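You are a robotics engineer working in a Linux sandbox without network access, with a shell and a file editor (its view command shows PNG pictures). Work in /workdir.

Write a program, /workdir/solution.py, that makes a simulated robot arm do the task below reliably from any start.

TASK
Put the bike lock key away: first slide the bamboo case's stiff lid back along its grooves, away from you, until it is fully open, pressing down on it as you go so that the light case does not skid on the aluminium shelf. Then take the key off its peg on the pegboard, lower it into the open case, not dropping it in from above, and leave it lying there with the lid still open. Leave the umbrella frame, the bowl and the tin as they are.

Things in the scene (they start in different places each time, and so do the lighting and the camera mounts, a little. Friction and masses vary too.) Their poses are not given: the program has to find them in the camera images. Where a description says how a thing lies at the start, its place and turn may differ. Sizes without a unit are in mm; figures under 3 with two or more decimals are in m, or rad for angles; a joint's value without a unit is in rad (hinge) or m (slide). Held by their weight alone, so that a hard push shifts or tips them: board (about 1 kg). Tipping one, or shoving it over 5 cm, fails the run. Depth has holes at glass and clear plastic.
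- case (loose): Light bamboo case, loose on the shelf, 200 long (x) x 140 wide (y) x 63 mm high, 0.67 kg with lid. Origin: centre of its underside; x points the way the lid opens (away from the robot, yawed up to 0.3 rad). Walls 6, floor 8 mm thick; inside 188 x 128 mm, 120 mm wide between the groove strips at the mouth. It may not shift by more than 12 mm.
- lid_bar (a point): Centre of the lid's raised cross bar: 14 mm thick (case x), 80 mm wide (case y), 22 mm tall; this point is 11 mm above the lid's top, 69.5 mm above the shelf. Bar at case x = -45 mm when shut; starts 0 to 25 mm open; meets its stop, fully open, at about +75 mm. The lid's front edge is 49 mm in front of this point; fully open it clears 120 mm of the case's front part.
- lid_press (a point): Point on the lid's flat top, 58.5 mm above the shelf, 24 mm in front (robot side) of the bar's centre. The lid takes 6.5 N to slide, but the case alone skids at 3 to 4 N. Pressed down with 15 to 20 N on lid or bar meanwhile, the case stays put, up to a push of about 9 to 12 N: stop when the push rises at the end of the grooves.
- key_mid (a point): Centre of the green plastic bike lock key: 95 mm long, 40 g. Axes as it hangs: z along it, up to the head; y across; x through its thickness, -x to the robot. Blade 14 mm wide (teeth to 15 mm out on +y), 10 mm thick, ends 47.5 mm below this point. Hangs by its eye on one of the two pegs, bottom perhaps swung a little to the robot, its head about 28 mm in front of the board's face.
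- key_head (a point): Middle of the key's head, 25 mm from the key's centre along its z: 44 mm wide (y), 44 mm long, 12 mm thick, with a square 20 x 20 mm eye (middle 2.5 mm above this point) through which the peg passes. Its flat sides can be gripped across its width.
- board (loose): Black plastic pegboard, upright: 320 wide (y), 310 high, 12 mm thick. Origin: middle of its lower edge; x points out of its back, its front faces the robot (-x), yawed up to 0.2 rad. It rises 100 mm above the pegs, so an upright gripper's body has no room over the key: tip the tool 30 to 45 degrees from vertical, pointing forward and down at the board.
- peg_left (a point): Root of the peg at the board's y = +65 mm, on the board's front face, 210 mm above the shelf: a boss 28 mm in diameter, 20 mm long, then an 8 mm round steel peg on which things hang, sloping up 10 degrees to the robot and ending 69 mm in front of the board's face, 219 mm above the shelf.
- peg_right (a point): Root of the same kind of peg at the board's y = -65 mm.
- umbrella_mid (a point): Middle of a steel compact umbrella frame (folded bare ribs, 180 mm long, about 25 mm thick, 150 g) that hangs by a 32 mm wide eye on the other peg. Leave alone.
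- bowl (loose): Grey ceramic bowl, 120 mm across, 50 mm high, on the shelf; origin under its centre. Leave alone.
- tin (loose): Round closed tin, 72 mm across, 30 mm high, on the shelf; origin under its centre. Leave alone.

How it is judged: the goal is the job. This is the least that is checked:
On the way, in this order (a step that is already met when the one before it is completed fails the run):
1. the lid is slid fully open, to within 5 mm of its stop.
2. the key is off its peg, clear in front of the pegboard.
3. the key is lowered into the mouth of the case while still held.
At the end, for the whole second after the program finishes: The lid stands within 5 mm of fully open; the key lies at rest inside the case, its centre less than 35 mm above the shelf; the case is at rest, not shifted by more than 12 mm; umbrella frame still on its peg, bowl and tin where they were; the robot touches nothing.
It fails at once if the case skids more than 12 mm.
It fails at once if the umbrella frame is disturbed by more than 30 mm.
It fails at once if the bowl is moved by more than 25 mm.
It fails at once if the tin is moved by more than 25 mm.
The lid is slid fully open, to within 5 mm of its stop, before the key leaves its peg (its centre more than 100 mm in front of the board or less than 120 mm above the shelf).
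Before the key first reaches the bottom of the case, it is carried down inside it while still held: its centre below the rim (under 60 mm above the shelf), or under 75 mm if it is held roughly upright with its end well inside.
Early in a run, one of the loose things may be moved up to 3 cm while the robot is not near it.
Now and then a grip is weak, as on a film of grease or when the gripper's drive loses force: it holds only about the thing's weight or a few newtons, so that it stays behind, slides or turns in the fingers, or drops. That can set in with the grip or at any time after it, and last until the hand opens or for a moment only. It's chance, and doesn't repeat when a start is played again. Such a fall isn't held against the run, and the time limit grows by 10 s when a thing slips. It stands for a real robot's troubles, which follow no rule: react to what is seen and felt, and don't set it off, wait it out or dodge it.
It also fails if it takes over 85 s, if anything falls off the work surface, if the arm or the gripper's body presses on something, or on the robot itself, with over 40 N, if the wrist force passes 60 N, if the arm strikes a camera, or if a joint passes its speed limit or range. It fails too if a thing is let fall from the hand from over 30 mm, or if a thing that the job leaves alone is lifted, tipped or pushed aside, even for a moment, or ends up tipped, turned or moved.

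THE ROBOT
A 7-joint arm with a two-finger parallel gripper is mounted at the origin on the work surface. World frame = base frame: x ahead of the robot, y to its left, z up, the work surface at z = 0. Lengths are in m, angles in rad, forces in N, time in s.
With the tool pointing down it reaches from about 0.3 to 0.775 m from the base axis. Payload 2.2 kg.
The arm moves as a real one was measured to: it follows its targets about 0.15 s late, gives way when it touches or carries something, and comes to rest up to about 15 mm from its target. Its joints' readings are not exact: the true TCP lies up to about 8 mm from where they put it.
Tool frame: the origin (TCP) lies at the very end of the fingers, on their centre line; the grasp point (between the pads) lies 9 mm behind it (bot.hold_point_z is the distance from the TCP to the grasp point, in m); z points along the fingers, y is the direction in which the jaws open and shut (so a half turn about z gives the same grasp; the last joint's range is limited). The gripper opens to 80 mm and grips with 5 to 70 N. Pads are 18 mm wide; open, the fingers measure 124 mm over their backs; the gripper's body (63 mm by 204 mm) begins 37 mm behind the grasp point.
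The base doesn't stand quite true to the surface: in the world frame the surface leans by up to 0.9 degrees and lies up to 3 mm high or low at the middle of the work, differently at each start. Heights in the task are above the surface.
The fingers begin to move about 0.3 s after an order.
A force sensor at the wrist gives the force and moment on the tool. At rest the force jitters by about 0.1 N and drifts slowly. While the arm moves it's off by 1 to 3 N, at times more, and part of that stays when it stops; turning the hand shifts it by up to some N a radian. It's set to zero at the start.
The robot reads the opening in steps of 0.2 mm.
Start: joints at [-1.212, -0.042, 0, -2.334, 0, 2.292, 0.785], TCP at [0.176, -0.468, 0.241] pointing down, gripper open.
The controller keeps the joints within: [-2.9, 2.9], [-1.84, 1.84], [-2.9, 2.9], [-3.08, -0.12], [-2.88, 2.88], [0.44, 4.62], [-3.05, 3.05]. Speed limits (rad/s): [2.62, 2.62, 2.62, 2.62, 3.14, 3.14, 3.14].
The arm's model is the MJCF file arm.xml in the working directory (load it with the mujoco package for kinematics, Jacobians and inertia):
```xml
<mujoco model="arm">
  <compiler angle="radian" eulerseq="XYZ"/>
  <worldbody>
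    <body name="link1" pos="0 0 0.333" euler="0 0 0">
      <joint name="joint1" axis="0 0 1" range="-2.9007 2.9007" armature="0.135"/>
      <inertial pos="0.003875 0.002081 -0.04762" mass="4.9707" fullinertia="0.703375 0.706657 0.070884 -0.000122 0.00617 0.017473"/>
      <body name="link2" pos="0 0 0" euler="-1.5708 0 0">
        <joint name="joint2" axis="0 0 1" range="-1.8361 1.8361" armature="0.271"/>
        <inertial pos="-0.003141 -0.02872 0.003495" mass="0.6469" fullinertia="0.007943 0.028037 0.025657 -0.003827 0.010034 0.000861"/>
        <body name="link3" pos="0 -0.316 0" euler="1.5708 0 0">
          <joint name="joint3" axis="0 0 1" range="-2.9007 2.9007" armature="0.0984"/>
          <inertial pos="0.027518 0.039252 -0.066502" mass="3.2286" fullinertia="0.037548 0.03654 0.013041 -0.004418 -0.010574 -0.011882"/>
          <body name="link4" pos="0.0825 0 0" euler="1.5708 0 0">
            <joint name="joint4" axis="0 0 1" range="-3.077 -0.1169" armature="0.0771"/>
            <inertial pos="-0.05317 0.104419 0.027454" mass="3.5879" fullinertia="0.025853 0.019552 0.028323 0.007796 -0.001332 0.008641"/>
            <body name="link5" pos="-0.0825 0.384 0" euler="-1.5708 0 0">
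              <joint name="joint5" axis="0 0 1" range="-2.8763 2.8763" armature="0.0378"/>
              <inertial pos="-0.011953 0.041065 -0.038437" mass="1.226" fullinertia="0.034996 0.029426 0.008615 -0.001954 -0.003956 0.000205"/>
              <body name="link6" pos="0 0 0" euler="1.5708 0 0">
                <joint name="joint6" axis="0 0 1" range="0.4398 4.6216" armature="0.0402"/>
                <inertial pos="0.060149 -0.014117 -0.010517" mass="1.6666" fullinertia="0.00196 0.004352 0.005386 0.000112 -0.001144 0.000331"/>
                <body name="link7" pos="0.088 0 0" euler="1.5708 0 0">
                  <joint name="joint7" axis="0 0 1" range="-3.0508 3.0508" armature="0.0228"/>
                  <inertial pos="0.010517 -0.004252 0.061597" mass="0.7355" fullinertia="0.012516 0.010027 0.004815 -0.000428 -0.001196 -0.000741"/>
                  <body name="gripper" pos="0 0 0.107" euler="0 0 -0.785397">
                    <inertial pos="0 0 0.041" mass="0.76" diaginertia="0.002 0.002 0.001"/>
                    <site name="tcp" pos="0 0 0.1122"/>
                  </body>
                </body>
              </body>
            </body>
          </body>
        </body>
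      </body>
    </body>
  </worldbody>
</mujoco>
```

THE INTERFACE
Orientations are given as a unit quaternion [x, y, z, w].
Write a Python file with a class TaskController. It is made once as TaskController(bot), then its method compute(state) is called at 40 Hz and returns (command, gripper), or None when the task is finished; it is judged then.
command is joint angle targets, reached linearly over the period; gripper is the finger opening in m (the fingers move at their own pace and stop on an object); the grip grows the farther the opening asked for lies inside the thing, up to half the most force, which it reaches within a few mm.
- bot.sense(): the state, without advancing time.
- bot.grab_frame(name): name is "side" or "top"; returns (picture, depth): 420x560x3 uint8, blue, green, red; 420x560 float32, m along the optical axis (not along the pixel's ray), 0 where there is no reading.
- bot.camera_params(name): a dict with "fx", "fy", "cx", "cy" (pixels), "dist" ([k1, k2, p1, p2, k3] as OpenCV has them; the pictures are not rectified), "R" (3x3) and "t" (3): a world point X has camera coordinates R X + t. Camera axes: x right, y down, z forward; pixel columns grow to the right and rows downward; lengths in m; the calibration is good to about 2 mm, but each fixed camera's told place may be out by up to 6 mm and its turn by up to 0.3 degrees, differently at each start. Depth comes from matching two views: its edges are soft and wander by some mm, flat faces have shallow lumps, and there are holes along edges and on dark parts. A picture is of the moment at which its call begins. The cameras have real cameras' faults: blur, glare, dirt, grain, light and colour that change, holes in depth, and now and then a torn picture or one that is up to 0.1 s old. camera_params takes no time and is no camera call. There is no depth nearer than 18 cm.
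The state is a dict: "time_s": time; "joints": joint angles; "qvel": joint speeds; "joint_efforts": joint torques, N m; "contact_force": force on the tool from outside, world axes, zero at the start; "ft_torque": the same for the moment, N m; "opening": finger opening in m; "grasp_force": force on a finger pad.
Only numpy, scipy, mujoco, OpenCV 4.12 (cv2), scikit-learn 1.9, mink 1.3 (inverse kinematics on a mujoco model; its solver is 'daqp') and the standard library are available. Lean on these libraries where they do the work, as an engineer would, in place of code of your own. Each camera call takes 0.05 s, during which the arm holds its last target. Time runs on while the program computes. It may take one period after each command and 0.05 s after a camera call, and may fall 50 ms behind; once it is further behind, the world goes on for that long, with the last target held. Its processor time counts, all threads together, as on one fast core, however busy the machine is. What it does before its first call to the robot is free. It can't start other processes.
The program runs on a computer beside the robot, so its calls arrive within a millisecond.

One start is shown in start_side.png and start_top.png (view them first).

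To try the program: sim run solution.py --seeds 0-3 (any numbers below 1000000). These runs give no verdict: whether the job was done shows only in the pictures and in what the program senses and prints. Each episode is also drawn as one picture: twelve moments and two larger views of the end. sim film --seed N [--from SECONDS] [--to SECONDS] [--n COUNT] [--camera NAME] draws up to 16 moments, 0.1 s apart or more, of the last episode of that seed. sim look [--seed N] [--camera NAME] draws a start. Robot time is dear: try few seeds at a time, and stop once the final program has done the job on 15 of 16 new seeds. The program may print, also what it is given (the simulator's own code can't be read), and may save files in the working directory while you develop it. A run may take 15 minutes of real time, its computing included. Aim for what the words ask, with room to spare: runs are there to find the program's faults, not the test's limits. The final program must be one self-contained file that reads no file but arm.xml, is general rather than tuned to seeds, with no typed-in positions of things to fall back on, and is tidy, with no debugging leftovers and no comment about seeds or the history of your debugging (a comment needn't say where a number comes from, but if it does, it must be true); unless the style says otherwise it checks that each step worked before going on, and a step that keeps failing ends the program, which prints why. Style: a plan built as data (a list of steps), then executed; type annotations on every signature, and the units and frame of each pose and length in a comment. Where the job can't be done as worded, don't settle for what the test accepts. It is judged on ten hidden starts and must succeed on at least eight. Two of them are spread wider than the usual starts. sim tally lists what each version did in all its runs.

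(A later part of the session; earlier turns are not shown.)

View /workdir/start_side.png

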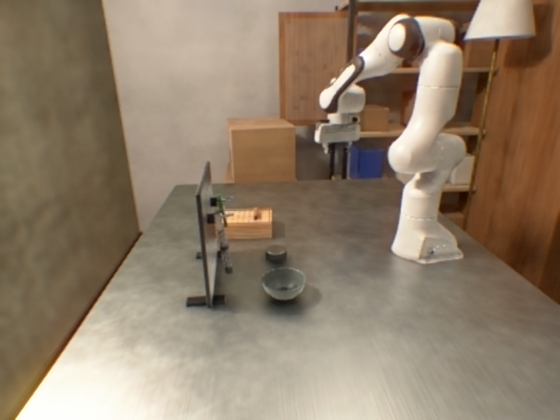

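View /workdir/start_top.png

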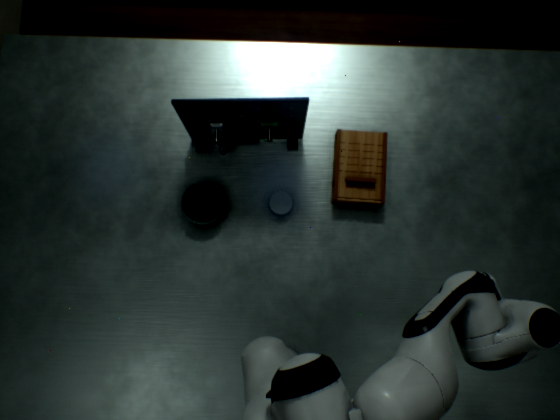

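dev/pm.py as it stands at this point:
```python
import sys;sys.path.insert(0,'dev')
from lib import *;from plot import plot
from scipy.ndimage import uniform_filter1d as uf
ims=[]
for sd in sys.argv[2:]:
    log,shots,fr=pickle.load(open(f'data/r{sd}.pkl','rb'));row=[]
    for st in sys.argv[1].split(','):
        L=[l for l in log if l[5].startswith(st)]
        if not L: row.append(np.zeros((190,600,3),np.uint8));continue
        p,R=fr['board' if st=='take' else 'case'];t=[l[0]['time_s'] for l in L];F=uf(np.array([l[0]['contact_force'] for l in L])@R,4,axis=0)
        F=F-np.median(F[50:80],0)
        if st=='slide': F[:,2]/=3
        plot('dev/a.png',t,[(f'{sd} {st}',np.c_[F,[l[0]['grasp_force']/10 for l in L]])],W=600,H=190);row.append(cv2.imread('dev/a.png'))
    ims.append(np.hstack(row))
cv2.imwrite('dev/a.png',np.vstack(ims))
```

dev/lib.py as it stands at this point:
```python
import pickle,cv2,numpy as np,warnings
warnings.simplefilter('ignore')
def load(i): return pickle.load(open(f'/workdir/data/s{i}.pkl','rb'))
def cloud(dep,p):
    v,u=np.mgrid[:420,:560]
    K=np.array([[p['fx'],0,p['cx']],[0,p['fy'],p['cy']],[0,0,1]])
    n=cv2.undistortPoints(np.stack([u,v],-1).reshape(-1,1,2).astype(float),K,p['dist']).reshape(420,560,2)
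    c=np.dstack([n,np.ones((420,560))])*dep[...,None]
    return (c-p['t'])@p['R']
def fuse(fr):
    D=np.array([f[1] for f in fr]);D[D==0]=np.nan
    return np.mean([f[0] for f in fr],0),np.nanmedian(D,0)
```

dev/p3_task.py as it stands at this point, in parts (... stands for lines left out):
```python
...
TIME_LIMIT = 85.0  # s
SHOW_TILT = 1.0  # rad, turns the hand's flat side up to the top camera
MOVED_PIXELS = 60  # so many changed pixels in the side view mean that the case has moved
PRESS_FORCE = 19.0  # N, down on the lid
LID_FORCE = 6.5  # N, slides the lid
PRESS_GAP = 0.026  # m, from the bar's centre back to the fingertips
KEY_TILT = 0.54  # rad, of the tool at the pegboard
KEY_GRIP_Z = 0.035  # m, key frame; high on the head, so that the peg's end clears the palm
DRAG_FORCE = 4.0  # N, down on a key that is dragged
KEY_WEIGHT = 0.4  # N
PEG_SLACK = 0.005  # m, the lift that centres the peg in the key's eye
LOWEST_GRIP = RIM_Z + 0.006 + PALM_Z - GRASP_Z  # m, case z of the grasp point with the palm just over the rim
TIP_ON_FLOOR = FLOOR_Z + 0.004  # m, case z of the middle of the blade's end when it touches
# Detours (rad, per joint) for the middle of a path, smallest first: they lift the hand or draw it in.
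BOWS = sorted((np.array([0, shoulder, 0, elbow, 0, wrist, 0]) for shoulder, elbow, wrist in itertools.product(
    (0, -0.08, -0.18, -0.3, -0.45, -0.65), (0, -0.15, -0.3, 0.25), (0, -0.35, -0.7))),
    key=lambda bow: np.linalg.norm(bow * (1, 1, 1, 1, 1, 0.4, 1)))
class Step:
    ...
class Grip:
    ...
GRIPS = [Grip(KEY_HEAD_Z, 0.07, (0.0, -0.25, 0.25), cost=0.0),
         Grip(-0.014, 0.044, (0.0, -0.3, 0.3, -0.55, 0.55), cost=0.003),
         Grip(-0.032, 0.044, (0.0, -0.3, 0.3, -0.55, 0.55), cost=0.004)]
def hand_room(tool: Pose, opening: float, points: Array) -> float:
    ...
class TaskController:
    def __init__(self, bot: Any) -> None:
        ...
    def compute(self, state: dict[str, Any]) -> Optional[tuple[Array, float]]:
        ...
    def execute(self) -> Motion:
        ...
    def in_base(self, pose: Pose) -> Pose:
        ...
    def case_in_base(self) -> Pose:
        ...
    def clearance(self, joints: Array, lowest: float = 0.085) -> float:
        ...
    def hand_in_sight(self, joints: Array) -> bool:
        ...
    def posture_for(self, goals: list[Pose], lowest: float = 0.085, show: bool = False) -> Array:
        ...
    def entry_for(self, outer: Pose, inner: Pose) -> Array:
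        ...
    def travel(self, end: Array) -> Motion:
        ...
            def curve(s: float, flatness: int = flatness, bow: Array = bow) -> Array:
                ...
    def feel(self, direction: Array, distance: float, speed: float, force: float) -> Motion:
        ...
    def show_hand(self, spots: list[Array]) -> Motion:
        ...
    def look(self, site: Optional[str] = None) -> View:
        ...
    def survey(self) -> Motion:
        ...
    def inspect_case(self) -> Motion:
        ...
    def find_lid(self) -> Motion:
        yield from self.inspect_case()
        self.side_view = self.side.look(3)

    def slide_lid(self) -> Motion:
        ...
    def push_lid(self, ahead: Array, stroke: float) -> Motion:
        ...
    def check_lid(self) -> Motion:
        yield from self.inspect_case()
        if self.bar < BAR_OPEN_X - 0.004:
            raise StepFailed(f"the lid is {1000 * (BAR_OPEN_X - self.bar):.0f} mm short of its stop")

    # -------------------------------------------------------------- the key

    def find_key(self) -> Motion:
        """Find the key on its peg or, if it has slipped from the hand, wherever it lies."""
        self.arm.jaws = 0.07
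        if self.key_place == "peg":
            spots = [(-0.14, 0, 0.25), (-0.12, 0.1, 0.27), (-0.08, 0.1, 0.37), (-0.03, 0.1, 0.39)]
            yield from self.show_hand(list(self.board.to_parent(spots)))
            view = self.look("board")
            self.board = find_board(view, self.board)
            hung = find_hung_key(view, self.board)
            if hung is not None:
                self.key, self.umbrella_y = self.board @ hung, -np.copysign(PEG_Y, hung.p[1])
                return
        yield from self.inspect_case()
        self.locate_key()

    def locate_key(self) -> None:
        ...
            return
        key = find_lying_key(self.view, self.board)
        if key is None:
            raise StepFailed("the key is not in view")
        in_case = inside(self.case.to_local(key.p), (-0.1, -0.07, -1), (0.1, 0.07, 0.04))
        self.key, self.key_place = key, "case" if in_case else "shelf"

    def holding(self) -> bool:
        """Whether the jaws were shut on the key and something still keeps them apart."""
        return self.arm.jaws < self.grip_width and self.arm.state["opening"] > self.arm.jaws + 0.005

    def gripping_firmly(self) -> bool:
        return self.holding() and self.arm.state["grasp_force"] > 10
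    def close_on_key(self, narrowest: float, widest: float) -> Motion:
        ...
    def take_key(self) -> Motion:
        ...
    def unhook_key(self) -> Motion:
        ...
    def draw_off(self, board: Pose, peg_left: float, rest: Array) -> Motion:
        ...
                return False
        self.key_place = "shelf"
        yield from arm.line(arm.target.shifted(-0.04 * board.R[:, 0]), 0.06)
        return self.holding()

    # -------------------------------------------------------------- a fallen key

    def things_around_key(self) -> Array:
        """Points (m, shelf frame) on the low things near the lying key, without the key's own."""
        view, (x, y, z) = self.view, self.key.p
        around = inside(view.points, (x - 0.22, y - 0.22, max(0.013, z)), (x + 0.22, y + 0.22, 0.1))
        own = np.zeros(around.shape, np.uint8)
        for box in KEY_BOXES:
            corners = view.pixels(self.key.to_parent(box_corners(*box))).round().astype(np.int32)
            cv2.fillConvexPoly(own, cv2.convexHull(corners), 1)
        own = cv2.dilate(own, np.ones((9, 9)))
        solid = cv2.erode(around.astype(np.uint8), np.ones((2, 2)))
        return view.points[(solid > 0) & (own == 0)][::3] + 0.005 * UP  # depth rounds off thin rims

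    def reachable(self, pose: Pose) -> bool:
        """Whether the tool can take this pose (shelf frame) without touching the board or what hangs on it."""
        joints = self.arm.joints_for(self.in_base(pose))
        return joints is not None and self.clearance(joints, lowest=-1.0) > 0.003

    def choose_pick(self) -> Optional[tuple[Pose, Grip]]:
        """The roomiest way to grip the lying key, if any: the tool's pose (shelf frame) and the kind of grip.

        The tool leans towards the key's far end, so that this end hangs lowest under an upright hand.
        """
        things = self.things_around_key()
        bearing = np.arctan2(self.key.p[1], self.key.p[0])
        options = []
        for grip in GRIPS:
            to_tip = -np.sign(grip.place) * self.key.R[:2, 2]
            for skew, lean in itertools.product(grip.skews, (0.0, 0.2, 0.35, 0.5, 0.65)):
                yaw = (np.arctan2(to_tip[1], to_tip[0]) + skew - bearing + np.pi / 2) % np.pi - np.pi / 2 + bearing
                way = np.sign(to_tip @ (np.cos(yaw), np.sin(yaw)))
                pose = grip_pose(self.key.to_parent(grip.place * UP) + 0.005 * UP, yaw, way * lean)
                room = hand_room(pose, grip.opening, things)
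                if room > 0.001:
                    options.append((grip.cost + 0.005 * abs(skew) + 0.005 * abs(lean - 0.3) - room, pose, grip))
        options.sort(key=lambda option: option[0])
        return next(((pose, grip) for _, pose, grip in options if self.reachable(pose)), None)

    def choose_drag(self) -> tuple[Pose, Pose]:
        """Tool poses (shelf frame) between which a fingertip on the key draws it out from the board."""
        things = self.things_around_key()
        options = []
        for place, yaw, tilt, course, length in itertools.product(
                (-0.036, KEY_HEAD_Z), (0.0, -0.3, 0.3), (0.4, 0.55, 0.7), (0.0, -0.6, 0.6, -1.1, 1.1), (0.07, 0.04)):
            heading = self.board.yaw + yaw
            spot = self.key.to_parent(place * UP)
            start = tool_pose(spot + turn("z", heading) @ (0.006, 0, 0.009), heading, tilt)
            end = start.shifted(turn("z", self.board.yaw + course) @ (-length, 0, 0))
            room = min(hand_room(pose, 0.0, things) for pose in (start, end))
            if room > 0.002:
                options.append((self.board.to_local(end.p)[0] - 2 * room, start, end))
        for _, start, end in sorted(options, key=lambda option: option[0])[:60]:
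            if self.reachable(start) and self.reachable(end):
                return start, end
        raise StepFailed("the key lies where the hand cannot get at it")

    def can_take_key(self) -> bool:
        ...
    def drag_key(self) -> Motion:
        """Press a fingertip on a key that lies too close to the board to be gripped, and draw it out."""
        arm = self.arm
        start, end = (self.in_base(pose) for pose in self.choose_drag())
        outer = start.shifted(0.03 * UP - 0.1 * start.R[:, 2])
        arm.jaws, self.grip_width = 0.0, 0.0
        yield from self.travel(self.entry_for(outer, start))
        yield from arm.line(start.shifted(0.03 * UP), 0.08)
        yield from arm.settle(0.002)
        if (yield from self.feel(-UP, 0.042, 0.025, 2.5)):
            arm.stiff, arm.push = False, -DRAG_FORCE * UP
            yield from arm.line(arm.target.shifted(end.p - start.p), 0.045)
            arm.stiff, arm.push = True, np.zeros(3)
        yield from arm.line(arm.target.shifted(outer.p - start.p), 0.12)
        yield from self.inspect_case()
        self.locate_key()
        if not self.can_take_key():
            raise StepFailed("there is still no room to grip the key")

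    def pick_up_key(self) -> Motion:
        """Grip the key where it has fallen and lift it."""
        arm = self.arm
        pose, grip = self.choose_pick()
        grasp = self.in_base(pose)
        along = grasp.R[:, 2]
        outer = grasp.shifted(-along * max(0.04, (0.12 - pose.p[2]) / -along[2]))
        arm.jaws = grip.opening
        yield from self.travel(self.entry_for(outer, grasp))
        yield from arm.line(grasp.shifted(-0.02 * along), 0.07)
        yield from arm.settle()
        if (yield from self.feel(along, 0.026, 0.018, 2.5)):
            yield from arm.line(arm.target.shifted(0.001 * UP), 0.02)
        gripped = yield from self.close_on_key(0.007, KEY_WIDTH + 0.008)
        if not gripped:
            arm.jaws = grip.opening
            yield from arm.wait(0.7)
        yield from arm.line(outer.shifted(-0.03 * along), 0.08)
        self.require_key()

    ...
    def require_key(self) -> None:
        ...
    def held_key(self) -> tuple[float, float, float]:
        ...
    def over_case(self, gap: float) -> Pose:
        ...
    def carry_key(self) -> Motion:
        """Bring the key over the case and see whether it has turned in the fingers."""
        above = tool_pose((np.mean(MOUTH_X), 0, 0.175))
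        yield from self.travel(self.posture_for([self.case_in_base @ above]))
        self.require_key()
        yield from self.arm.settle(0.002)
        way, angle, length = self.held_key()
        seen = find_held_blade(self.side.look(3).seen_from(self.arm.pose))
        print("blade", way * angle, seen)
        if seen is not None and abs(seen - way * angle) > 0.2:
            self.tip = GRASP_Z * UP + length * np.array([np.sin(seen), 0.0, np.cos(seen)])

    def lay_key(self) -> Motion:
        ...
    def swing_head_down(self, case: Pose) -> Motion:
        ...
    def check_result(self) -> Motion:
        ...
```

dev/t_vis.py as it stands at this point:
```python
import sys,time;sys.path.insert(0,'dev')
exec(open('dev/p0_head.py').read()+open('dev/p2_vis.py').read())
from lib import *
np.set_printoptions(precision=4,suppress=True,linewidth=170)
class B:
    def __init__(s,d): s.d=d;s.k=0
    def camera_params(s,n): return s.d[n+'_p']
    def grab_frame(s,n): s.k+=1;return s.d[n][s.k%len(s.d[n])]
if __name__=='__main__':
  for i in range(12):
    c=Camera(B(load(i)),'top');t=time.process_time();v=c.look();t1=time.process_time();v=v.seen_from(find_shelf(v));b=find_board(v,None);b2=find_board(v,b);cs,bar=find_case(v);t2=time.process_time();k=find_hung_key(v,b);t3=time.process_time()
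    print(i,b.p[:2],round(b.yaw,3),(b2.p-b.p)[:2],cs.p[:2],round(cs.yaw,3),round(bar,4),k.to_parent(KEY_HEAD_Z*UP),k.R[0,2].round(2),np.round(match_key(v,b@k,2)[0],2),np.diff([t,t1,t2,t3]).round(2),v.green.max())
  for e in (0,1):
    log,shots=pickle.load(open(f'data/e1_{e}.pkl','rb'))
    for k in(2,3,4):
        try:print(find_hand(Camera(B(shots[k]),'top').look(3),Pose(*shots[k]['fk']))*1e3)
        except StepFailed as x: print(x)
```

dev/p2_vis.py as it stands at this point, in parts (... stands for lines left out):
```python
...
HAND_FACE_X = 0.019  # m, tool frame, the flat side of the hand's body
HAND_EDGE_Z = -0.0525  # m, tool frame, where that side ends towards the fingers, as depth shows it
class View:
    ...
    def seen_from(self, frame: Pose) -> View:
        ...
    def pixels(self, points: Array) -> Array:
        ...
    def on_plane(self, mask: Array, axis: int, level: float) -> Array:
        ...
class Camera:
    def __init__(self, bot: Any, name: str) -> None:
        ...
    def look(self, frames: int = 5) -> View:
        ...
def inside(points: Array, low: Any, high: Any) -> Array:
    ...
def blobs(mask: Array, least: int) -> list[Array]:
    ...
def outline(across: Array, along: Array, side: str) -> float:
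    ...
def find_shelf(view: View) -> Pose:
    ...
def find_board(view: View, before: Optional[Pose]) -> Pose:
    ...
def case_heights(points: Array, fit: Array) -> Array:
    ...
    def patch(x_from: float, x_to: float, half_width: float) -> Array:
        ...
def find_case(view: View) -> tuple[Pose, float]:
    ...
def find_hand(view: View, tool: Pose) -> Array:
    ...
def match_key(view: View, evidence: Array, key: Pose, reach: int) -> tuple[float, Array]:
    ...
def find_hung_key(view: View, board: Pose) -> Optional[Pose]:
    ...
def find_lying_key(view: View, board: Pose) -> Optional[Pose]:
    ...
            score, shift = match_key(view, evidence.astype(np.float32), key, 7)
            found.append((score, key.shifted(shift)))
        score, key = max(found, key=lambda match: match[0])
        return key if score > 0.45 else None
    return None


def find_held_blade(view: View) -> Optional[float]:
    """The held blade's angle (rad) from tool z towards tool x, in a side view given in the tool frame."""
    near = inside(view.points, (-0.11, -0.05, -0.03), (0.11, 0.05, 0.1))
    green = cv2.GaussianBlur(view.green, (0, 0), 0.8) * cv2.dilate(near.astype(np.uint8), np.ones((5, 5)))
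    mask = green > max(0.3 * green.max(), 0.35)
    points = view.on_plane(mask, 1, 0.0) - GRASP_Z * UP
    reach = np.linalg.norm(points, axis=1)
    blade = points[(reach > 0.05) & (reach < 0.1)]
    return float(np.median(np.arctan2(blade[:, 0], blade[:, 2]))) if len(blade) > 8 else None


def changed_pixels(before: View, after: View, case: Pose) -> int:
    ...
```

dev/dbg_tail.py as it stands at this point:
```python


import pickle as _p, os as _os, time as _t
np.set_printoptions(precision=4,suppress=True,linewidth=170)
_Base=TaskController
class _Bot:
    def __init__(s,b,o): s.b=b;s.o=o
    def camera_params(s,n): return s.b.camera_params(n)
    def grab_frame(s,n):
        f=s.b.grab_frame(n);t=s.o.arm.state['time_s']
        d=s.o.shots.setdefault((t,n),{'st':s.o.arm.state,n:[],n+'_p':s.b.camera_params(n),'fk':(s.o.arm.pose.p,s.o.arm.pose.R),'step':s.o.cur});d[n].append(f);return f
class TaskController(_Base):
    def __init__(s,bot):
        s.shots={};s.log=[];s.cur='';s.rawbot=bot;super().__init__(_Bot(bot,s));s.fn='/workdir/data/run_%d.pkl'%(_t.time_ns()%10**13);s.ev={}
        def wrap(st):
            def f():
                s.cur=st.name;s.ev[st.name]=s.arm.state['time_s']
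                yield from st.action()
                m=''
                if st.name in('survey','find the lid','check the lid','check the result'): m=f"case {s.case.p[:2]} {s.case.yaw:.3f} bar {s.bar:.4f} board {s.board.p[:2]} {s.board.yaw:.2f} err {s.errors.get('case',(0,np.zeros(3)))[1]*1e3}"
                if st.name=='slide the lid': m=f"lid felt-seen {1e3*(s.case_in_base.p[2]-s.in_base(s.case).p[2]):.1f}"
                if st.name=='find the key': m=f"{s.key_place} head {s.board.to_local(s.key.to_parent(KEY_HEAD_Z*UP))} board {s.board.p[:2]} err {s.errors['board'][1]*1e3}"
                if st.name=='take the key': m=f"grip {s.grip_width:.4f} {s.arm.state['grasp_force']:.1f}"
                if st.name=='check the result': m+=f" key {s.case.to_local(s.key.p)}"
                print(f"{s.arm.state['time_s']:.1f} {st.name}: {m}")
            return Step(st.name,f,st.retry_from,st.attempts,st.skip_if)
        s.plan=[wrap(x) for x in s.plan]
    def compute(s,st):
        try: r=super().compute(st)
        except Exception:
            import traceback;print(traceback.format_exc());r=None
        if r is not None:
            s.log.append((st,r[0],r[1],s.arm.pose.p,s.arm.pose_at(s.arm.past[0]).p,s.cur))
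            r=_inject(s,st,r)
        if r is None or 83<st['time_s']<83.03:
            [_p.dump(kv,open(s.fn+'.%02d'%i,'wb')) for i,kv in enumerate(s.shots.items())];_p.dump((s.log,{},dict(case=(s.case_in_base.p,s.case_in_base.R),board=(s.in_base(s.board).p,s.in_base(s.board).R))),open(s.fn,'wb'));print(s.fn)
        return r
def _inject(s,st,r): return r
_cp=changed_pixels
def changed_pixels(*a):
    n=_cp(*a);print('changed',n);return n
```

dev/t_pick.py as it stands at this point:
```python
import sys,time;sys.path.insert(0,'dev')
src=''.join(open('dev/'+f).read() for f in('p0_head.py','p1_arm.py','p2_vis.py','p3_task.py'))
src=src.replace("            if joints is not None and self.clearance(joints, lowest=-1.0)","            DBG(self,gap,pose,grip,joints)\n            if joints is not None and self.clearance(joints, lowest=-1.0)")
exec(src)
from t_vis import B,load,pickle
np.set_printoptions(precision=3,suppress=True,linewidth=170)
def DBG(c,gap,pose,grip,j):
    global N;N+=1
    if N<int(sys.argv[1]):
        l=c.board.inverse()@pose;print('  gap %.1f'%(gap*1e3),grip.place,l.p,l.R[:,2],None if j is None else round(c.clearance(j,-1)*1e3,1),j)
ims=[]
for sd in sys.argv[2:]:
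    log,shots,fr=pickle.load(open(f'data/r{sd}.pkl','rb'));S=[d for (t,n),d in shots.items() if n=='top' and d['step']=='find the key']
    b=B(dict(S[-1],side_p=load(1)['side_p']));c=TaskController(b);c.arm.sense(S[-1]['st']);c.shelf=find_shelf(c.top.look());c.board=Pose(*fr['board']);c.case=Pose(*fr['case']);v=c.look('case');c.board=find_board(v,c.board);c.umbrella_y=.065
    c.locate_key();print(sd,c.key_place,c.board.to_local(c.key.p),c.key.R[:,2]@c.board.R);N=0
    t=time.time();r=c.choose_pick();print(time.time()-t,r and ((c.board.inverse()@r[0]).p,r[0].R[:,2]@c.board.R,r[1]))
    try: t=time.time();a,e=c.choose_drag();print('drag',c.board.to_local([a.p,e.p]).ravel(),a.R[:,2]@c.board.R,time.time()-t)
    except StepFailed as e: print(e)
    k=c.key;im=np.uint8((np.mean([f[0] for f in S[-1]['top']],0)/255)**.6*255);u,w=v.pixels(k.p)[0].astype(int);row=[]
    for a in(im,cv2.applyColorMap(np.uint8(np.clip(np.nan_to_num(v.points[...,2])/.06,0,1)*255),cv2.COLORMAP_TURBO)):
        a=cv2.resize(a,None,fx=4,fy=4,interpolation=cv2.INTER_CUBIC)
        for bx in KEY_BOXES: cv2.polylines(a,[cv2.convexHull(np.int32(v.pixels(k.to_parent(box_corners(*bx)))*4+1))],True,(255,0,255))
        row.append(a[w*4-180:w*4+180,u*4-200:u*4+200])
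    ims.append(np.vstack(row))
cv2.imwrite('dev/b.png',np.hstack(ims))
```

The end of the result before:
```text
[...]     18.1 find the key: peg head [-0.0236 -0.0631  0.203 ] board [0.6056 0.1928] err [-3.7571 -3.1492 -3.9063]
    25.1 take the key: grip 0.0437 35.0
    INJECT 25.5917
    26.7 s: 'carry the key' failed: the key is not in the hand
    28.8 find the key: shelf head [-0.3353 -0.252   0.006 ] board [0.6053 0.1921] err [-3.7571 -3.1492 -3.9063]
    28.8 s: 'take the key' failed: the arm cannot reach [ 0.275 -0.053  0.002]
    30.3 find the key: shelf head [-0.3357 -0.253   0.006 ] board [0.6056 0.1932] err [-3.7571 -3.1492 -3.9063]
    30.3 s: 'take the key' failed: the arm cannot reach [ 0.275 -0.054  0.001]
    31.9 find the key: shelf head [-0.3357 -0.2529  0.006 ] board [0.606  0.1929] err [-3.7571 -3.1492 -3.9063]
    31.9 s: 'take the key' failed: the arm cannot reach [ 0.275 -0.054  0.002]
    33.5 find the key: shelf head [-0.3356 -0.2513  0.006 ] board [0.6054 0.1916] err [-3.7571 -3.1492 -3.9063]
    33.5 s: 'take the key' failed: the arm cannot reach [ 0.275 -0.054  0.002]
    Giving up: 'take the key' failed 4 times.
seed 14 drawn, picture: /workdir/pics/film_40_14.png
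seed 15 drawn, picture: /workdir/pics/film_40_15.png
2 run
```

```bash
cd /workdir; python - <<'E'
import cv2,numpy as np
I=[cv2.imread(f'pics/film_40_{i}.png')[675:] for i in(14,15)]+[cv2.imread('pics/film_38_13.png')[675:]]
cv2.imwrite('dev/b.png',np.vstack(I))
E
python dev/pm.py make,take,lay 9 10 13
```

View /workdir/dev/b.png

View /workdir/dev/a.png

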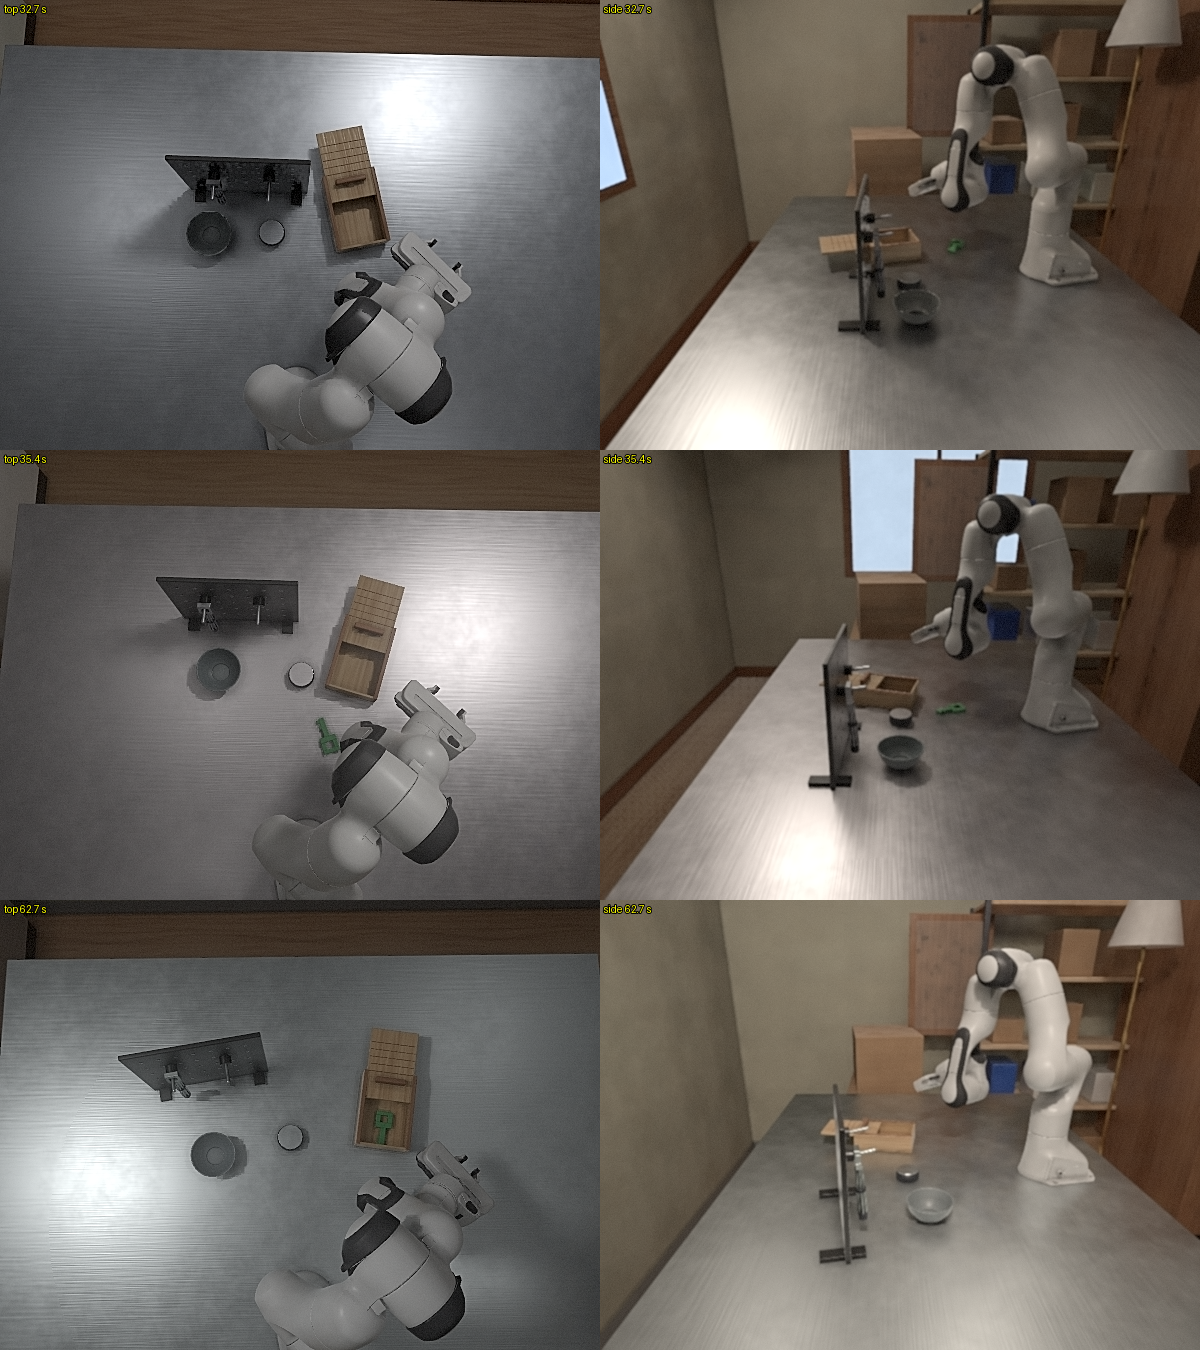

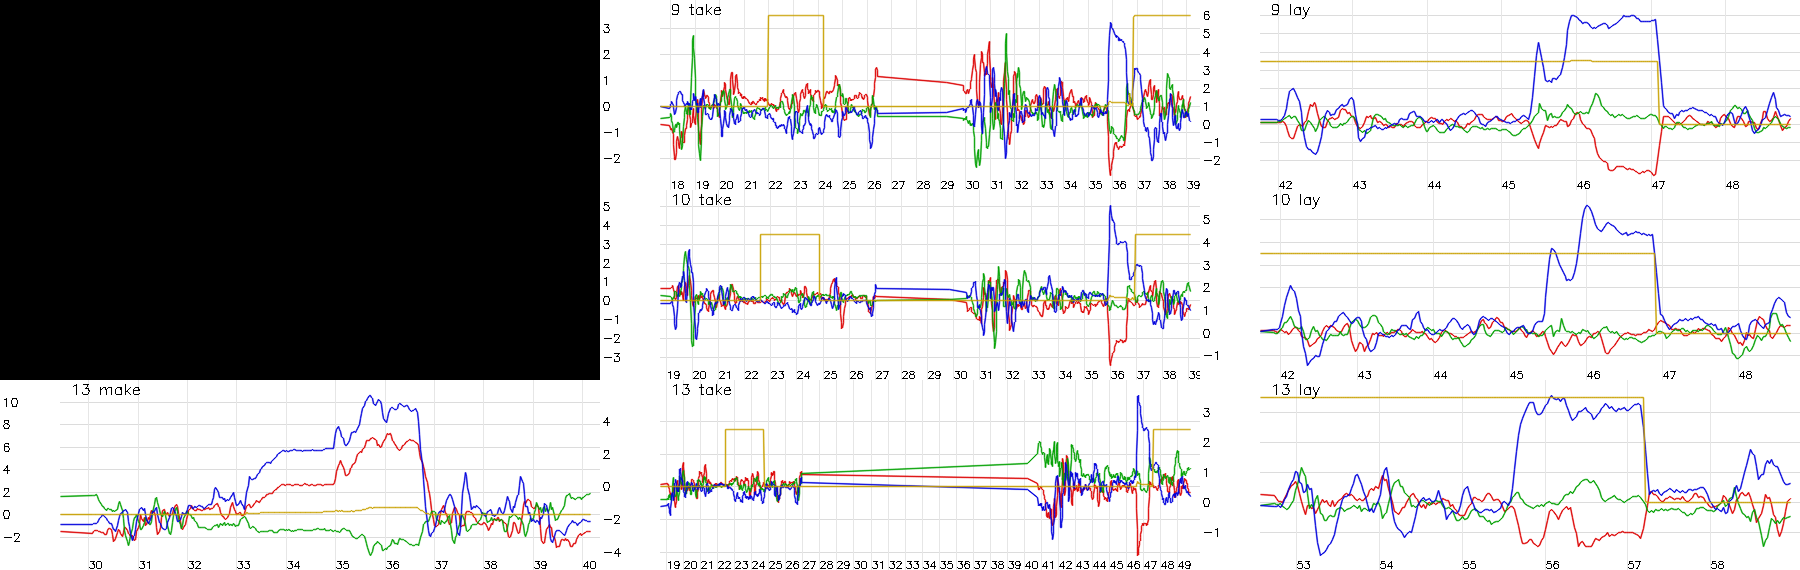

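```bash
cd /workdir; python - <<'E'
import sys;sys.path.insert(0,'dev')
from lib import *
np.set_printoptions(precision=2,suppress=True,linewidth=170)
log,shots,fr=pickle.load(open('data/r13.pkl','rb'));p,R=fr['board']
for l in [l for l in log if l[5].startswith('make')][70:300:8]: print(round(l[0]['time_s'],2),(l[3]-p)@R*1e3,(l[4]-p)@R*1e3,l[0]['contact_force']@R,l[0]['joints'],round(l[0]['grasp_force'],1))
E
sim film --seed 13 --from 32 --to 37 --n 6 --camera side
```

```text
31.8 [-133.33  -88.51  116.81] [-135.52  -90.65  118.68] [ 1.3  -0.64 -2.08] [ 0.13  0.17  0.21 -2.65  0.19  3.19  0.53] 0.0
32.0 [-124.11  -54.43  131.81] [-125.33  -55.82  133.45] [ 0.47 -0.71 -0.04] [ 0.18  0.15  0.21 -2.61  0.2   3.15  0.52] 0.0
32.2 [-122.74  -48.56  135.5 ] [-123.08  -48.16  137.09] [ 0.88 -2.3  -0.44] [ 0.19  0.15  0.21 -2.61  0.2   3.14  0.52] 0.0
32.4 [-122.65  -48.53  134.98] [-122.26  -47.89  135.07] [ 0.89 -2.44  0.05] [ 0.19  0.15  0.21 -2.61  0.2   3.15  0.52] 0.0
32.6 [-118.25  -46.67  123.12] [-117.01  -46.26  122.08] [ 1.43 -2.11  0.89] [ 0.21  0.19  0.2  -2.59  0.19  3.17  0.52] 0.0
32.8 [-107.87  -43.53   97.2 ] [-107.26  -43.24   97.93] [-0.49 -1.89 -0.06] [ 0.24  0.29  0.17 -2.54  0.19  3.22  0.52] 0.0
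33.0 [-96.42 -39.69  69.64] [-96.43 -39.87  71.11] [ 0.57 -2.56 -0.81] [ 0.26  0.4   0.15 -2.49  0.19  3.27  0.52] 0.0
33.2 [-87.94 -37.06  50.98] [-88.66 -37.46  51.85] [ 1.96 -2.1   2.89] [ 0.26  0.47  0.15 -2.44  0.19  3.3   0.52] 2.1
33.4 [-83.39 -36.68  48.01] [-85.96 -36.62  45.18] [ 0.86 -2.69  2.09] [ 0.26  0.48  0.15 -2.43  0.19  3.31  0.52] 1.5
33.6 [-83.49 -36.7   47.9 ] [-85.89 -36.6   45.  ] [ 1.78 -3.03  3.58] [ 0.26  0.48  0.15 -2.43  0.19  3.31  0.52] 2.0
33.8 [-83.51 -36.72  47.79] [-85.89 -36.6   45.  ] [ 2.24 -3.41  4.16] [ 0.26  0.48  0.15 -2.43  0.19  3.31  0.52] 2.3
34.0 [-83.49 -36.74  47.7 ] [-85.89 -36.6   45.  ] [ 2.59 -3.14  4.41] [ 0.26  0.48  0.15 -2.43  0.19  3.31  0.52] 2.5
34.2 [-83.49 -36.73  47.7 ] [-85.89 -36.6   45.  ] [ 2.66 -3.25  4.6 ] [ 0.26  0.48  0.15 -2.43  0.19  3.31  0.52] 2.5
34.4 [-83.49 -36.74  47.7 ] [-85.89 -36.6   45.  ] [ 2.79 -3.27  4.49] [ 0.26  0.48  0.15 -2.43  0.19  3.31  0.52] 2.5
34.6 [-83.49 -36.73  47.7 ] [-85.89 -36.6   45.  ] [ 2.57 -3.08  4.57] [ 0.26  0.48  0.15 -2.43  0.19  3.31  0.52] 2.5
34.8 [-83.5  -36.67  47.7 ] [-85.89 -36.6   45.  ] [ 2.89 -3.22  4.66] [ 0.26  0.48  0.15 -2.43  0.19  3.31  0.52] 2.6
35.0 [-83.62 -36.66  47.37] [-85.89 -36.6   44.37] [ 3.55 -3.52  7.69] [ 0.26  0.48  0.15 -2.43  0.19  3.31  0.52] 3.5
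35.2 [-81.84 -36.64  46.3 ] [-83.38 -36.54  47.2 ] [ 3.53 -3.57  4.93] [ 0.26  0.49  0.15 -2.42  0.19  3.32  0.52] 2.8
35.4 [-82.1  -35.49  46.54] [-86.31 -34.54  47.2 ] [ 4.53 -4.58  6.24] [ 0.27  0.49  0.14 -2.42  0.19  3.32  0.52] 3.5
35.6 [-85.59 -31.07  49.16] [-94.47 -28.97  47.2 ] [ 6.09 -5.02  8.59] [ 0.29  0.48  0.14 -2.44  0.19  3.33  0.53] 5.2
35.8 [-95.82 -24.32  51.62] [-106.93  -20.46   47.2 ] [ 5.52 -5.58  8.06] [ 0.32  0.46  0.13 -2.47  0.2   3.35  0.54] 6.4
36.0 [-109.96  -14.48   51.57] [-120.74  -11.03   47.2 ] [ 6.24 -5.89  6.68] [ 0.37  0.45  0.11 -2.5   0.22  3.38  0.56] 6.4
36.2 [-121.75   -6.49   51.57] [-132.35   -3.1    47.2 ] [ 5.79 -5.87  7.92] [ 0.41  0.44  0.1  -2.53  0.23  3.4   0.58] 6.3
36.4 [-128.67   -1.77   51.53] [-139.18    1.56   47.2 ] [ 5.85 -4.93  8.86] [ 0.43  0.43  0.1  -2.55  0.24  3.4   0.59] 6.3
36.6 [-129.91   -0.64   51.45] [-141.04    2.82   47.2 ] [ 5.91 -5.61  8.26] [ 0.43  0.43  0.1  -2.55  0.24  3.4   0.59] 6.3
36.8 [-134.33    0.97   52.06] [-141.87    2.59   49.86] [ 4.49 -2.81 -0.47] [ 0.44  0.42  0.1  -2.56  0.24  3.4   0.6 ] 2.1
37.0 [-149.96    3.92   66.44] [-148.47    0.58   71.44] [-0.9  -0.67 -2.5 ] [ 0.46  0.35  0.09 -2.61  0.25  3.35  0.61] 0.0
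37.2 [-159.18   -0.95  107.82] [-160.55   -3.11  110.91] [ 0.84 -1.97 -0.73] [ 0.53  0.19  0.03 -2.67  0.29  3.26  0.59] 0.0
37.4 [-167.87   -6.16  143.65] [-170.02   -5.9   143.03] [ 0.69 -3.42 -0.25] [ 0.76  0.05 -0.24 -2.72  0.1   3.16  0.73] 0.0
picture: /workdir/pics/part_1_13.png
```

```bash
cd /workdir; sim film --seed 13 --from 28 --to 39 --n 6 --camera top; python - <<'E'
import sys;sys.path.insert(0,'dev')
from lib import *
log,shots,fr=pickle.load(open('data/r13.pkl','rb'));r=[]
for (t,n),d in shots.items():
    if n=='top' and 25<t<45:
        im,dep=fuse(d['top']);z=cloud(dep,d['top_p'])[...,2]
        r.append(cv2.resize(np.hstack([np.uint8((im/255)**.6*255)[110:230,100:280],cv2.applyColorMap(np.uint8(np.clip(np.nan_to_num(z)/.08,0,1)*255),cv2.COLORMAP_TURBO)[110:230,100:280]]),None,fx=4,fy=4))
cv2.imwrite('dev/a.png',np.vstack(r))
E
```

View /workdir/dev/a.png

View /workdir/pics/part_1_13.png

```text
picture: /workdir/pics/part_2_13.png
```

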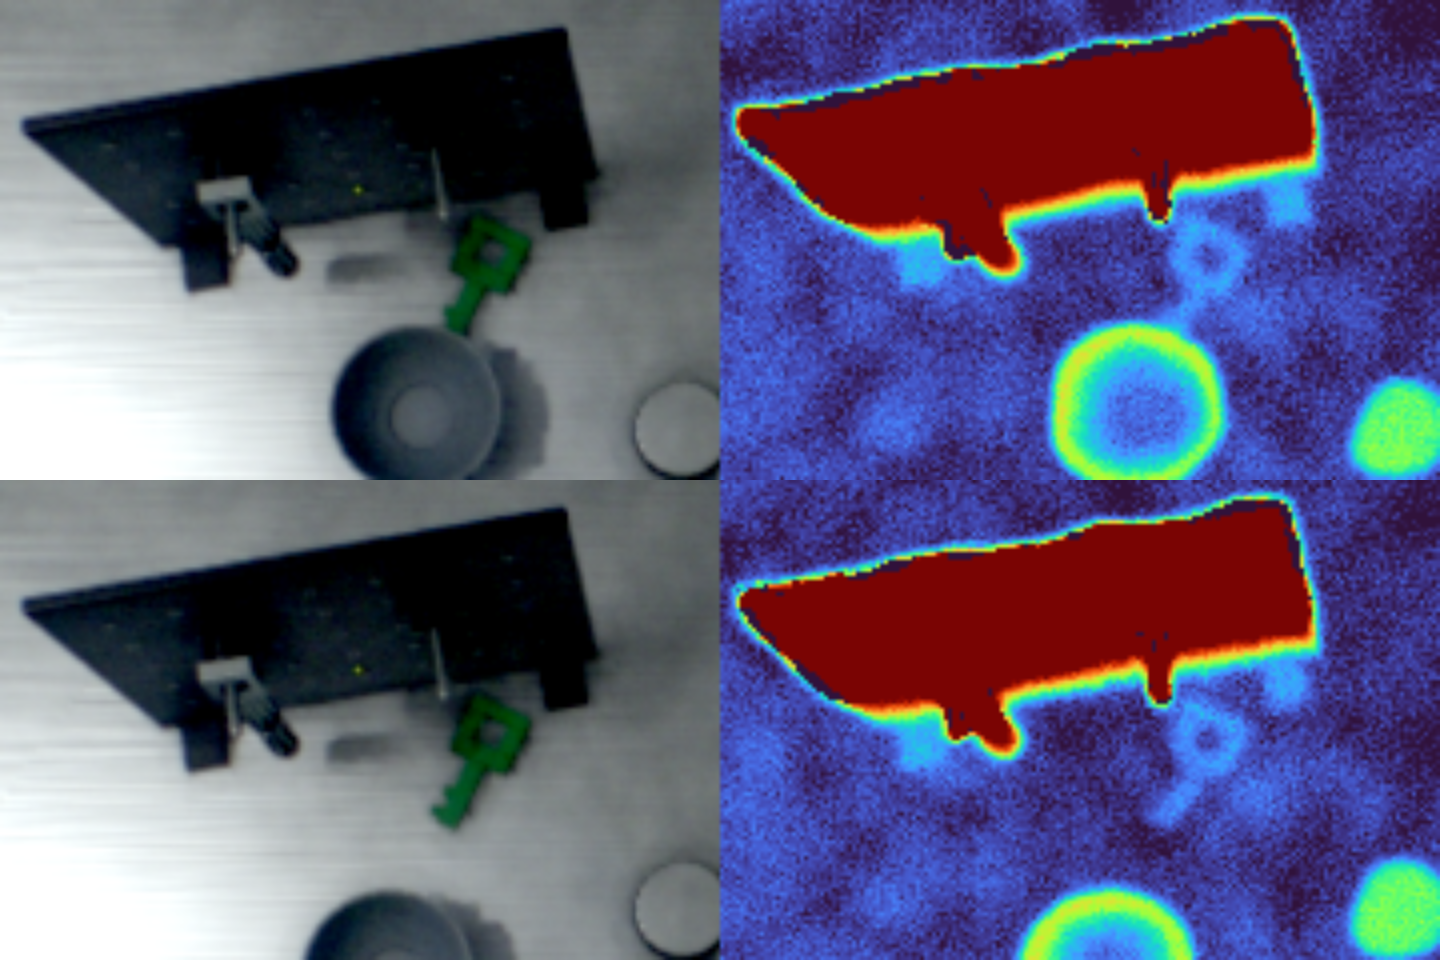

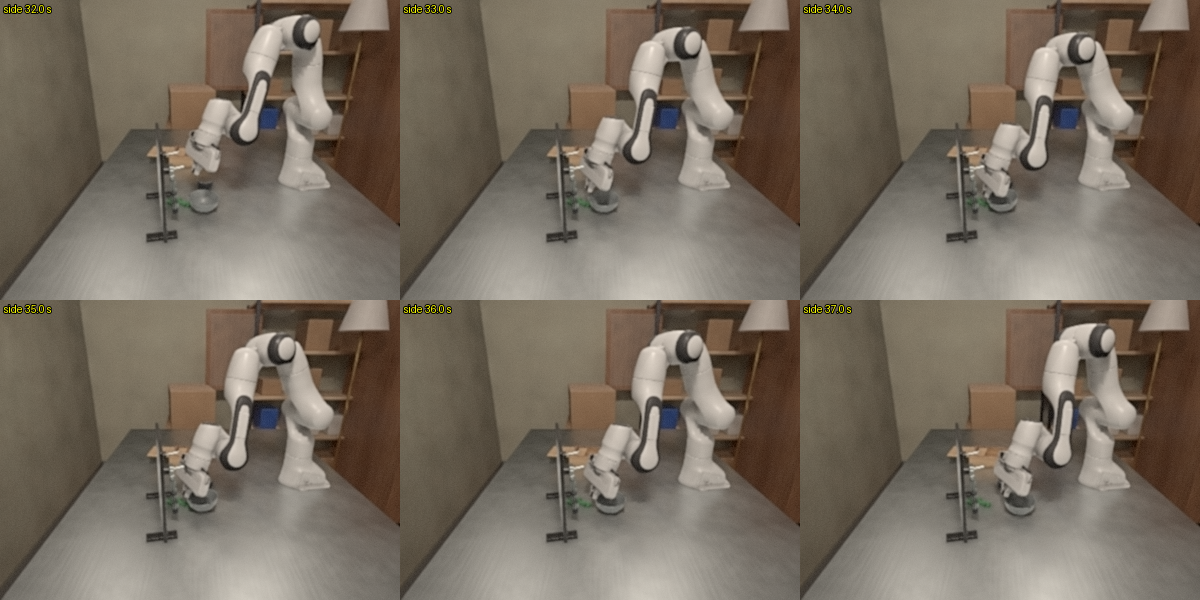

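```bash
cd /workdir; python - <<'E'
s=open('dev/p3_task.py').read()
a=s.index("    def things_around_key");b=s.index("    def choose_pick")
s=s[:a]+'''    def things_around_key(self) -> Array:
        """Points (m, shelf frame) on and under the low things near the lying key, without the key's own."""
        view, (x, y, z) = self.view, self.key.p
        around = inside(view.points, (x - 0.22, y - 0.22, max(0.013, z)), (x + 0.22, y + 0.22, 0.1))
        points = view.points[cv2.morphologyEx(around.astype(np.uint8), cv2.MORPH_OPEN, np.ones((2, 2))) > 0][::2]
        local = self.key.to_local(points)
        points = points[np.min([box_distance(local, *box) for box in KEY_BOXES], axis=0) > 0.009]
        tops = points + 0.007 * UP  # depth rounds off thin rims
        return np.vstack([tops, tops[tops[:, 2] > z + 0.025] - 0.018 * UP])

    def reachable(self, pose: Pose) -> bool:
        """Whether the tool can take this pose (shelf frame), and back out of it, clear of the board."""
        for back in (0.0, APPROACH):
            joints = self.arm.joints_for(self.in_base(pose.shifted(-back * pose.R[:, 2])))
            if joints is None or self.clearance(joints, lowest=-1.0) < 0.003:
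                return False
        return True

    def approach(self, goal: Pose, short: float) -> Motion:
        """Come in along the fingers to short (m) of goal (base frame); back out if something is in the way."""
        arm = self.arm
        outer = goal.shifted(-APPROACH * goal.R[:, 2])
        yield from self.travel(self.entry_for(outer, goal))
        rest = arm.force(8)
        if (yield from arm.line(goal.shifted(-short * goal.R[:, 2]), 0.055,
                                until=lambda: np.linalg.norm(arm.force(4) - rest) > 4.5)):
            arm.halt()
            yield from arm.line(outer, 0.08)
            raise StepFailed("something is in the way")
        yield from arm.settle()

'''+s[b:]
s=s.replace("DRAG_FORCE = ","APPROACH = 0.12  # m, the straight way in to a fallen key\nDRAG_FORCE = ")
s=s.replace('''            room = min(hand_room(pose, 0.0, things) for pose in (start, end))
            if room > 0.002:
''','''            room = 1.0
            for share in (0.0, 1.0, 0.5, 0.25, 0.75):
                if room > 0.004:
                    room = min(room, hand_room(start.shifted(share * (end.p - start.p)), 0.0, things))
            if room > 0.004:
''').replace("if room > 0.001:","if room > 0.002:")
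a=s.index("        outer = start.shifted(0.03 * UP");b=s.index("        yield from self.inspect_case()\n        self.locate_key()\n        if not self.can")
s=s[:a]+'''        along = start.R[:, 2]
        arm.jaws, self.grip_width = 0.0, 0.0
        yield from self.approach(start, 0.025)
        touched = yield from self.feel(along, 0.035, 0.02, 2.0)
        if touched and arm.pose.p[2] < start.p[2] + 0.01:
            arm.stiff, arm.push = False, -DRAG_FORCE * UP
            yield from arm.line(arm.target.shifted(end.p - start.p), 0.045)
            arm.stiff, arm.push = True, np.zeros(3)
        yield from arm.line(arm.target.shifted(-APPROACH * along), 0.12)
        yield from self.find_key()
        if not self.can_take_key():
            raise StepFailed("there is still no room to grip the key")

'''+s[s.index("    def pick_up_key"):]
a=s.index("        outer = grasp.shifted(-along * max(");b=s.index("        if (yield from self.feel(along, 0.026")
s=s[:a]+'''        arm.jaws = grip.opening
        yield from self.approach(grasp, 0.02)
'''+s[b:]
s=s.replace("yield from arm.line(outer.shifted(-0.03 * along), 0.08)","yield from arm.line(grasp.shifted(-APPROACH * along + 0.02 * UP), 0.08)")
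s=s.replace('''        pose, grip = self.choose_pick()
        grasp = self.in_base(pose)''','''        pose, grip = self.choose_pick()
        grasp = self.in_base(pose)''')
s=s.replace('''        if (yield from self.feel(along, 0.026, 0.018, 2.5)):
            yield from arm.line(arm.target.shifted(0.001 * UP), 0.02)
        gripped = yield from self.close_on_key(0.007, KEY_WIDTH + 0.008)
        if not gripped:
''','''        if (yield from self.feel(along, 0.026, 0.018, 2.0)):
            yield from arm.line(arm.target.shifted(0.0015 * UP), 0.02)
        astride = arm.pose.p[2] < grasp.p[2] + 0.008
        if astride and not (yield from self.close_on_key(0.007, KEY_WIDTH + 0.008)):
''').replace("        arm.jaws = grip.opening\n        yield from self.approach","        arm.jaws, self.grip_width = grip.opening, 0.0\n        yield from self.approach")
a=s.index("    def find_key");b=s.index("    def holding")
s=s[:a]+'''    def inspect_board(self) -> Motion:
        """Hold the hand in front of the board and measure both in one view."""
        spots = [(-0.14, 0, 0.25), (-0.12, 0.1, 0.27), (-0.08, 0.1, 0.37), (-0.03, 0.1, 0.39)]  # m, board frame
        yield from self.show_hand(list(self.board.to_parent(spots)))
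        self.board = find_board(self.look("board"), self.board)

    def find_key(self) -> Motion:
        """Find the key on its peg or, if it has slipped from the hand, wherever it lies."""
        self.arm.jaws = 0.07
        viewpoints = [self.inspect_board, self.inspect_case]
        for inspect in viewpoints if self.key_place == "peg" else reversed(viewpoints):
            yield from inspect()
            if self.locate_key():
                return
        raise StepFailed("the key is not in view")

    def locate_key(self) -> bool:
        """Set the key's pose and place from the last view; return whether it shows the whole key."""
        hung = find_hung_key(self.view, self.board)
        if hung is not None:
            self.key, self.key_place = self.board @ hung, "peg"
            self.umbrella_y = -np.copysign(PEG_Y, hung.p[1])
            return True
        key = find_lying_key(self.view, self.board)
        if key is None:
            return False
        in_case = inside(self.case.to_local(key.p), (-0.1, -0.07, -1), (0.1, 0.07, 0.04))
        column, row = self.view.pixels(key.p)[0].round().astype(int)
        around = self.board.to_local(self.view.points[row - 22:row + 23, column - 22:column + 23])
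        if not in_case and np.sum((around[..., 2] > 0.14) & (around[..., 0] < -0.1)) > 20:
            return False  # the arm may hide part of it
        self.key, self.key_place = key, "case" if in_case else "shelf"
        return True

'''+s[b:]
s=s.replace('''        self.locate_key()
        if self.key_place != "case":
            raise StepFailed("the key is not in the case")''','''        if not self.locate_key() or self.key_place != "case":
            self.key_place = "shelf"
            raise StepFailed("the key is not in the case")''')
s=s.replace("abs(seen - way * angle) > 0.2:","abs(seen - way * angle) > 0.33:").replace("find_held_blade(self.side.look(3).seen_from(self.arm.pose))","find_held_angle(self.side.look(3).seen_from(self.arm.pose), length)")
open('dev/p3_task.py','w').write(s)
s=open('dev/p2_vis.py').read()
s=s.replace('''def find_held_blade(view: View) -> Optional[float]:
    """The held blade's angle (rad) from tool z towards tool x, in a side view given in the tool frame."""''','''def find_held_angle(view: View, length: float) -> Optional[float]:
    """The held key's angle (rad) from tool z towards tool x, in a side view given in the tool frame.

    length (m) is how far the key sticks out from the grasp point.
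    """''').replace("(reach > 0.05) & (reach < 0.1)","(reach > 0.55 * length) & (reach < length + 0.02)")
open('dev/p2_vis.py','w').write(s)
s=open('dev/dbg_tail.py').read()
s=s.replace("        if r is None or 83<","""        if r is None:
            try:
                A,Z=s.v0,s.view;o=[]
                def rounds(v):
                    m=inside(v.points,(.25,-.6,.018),(.9,.6,.056))&(s.board.to_local(v.points)[...,0]<-.06)
                    m=cv2.morphologyEx(m.astype(np.uint8),cv2.MORPH_OPEN,np.ones((3,3)))
                    c=[cv2.minEnclosingCircle(v.points[b][:,:2].astype(np.float32)) for b in blobs(m,300)]
                    return [np.array(p) for p,r in c if .028<r<.068]
                for p in rounds(A): o.append(min([np.linalg.norm(p-q) for q in rounds(Z)]+[9])*1e3)
                hb=np.nanmedian(np.abs(A.points-Z.points)[inside(s.board.to_local(A.points),(-.07,s.umbrella_y-.02,.04),(-.025,s.umbrella_y+.02,.22))][:,2])
                print('MOVED mm: bowl/tin',np.round(o,1),'board',((s.board.p-s.b0.p)*1e3).round(1)[:2],round(s.board.yaw-s.b0.yaw,3),'case',((s.case.p-s.c0.p)*1e3).round(1)[:2],round(s.case.yaw-s.c0.yaw,3),'umbrella dz',round(hb*1e3,1))
            except Exception as e: print('nomove',e)
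        if r is None or 83<""").replace("                m=''\n","                m=''\n                if st.name=='find the lid': s.v0,s.b0,s.c0=s.view,s.board,s.case\n")
open('dev/dbg_tail.py','w').write(s)
s=open('dev/t_pick.py').read()
s=s.replace("c=TaskController(b);","S=S[:1]+[x for x in S[1:] if x['st']['joints'][0]<0][:1];b=B(dict(S[-1],side_p=load(1)['side_p']));c=TaskController(b);").replace("c.locate_key();print(sd,","print(c.locate_key(),sd,")
open('dev/t_pick.py','w').write(s)
E
python dev/t_pick.py 22 9 10 12 13 15
```

```text
True 9 shelf [-0.05  -0.045  0.006] [1.    0.013 0.   ]
0.0592350959777832 (array([-0.058, -0.045,  0.004]), array([ 0.605,  0.008, -0.796]), Grip(place=-0.014, opening=0.044, skews=(0.0, -0.3, 0.3, -0.55, 0.55), cost=0.003))
drag [-0.08  -0.044  0.015 -0.113 -0.021  0.015] [ 0.372  0.115 -0.921] 0.19800758361816406
True 10 shelf [-0.059 -0.054  0.006] [ 0.901 -0.434  0.   ]
0.0512847900390625 (array([-0.085, -0.04 ,  0.003]), array([ 0.339, -0.051, -0.939]), Grip(place=-0.032, opening=0.044, skews=(0.0, -0.3, 0.3, -0.55, 0.55), cost=0.004))
drag [-0.086 -0.04   0.015 -0.119 -0.063  0.015] [ 0.499 -0.154 -0.853] 0.3728599548339844
True 12 shelf [-0.048 -0.023  0.016] [ 0.787 -0.573  0.229]
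0.04236578941345215 None
the key lies where the hand cannot get at it
True 13 shelf [-0.063 -0.059  0.006] [ 0.799 -0.601  0.   ]
0.04920172691345215 None
the key lies where the hand cannot get at it
False 15 peg [-0.602 -0.201  0.   ] [0. 0. 1.]
0.17024683952331543 None
the key lies where the hand cannot get at it
```

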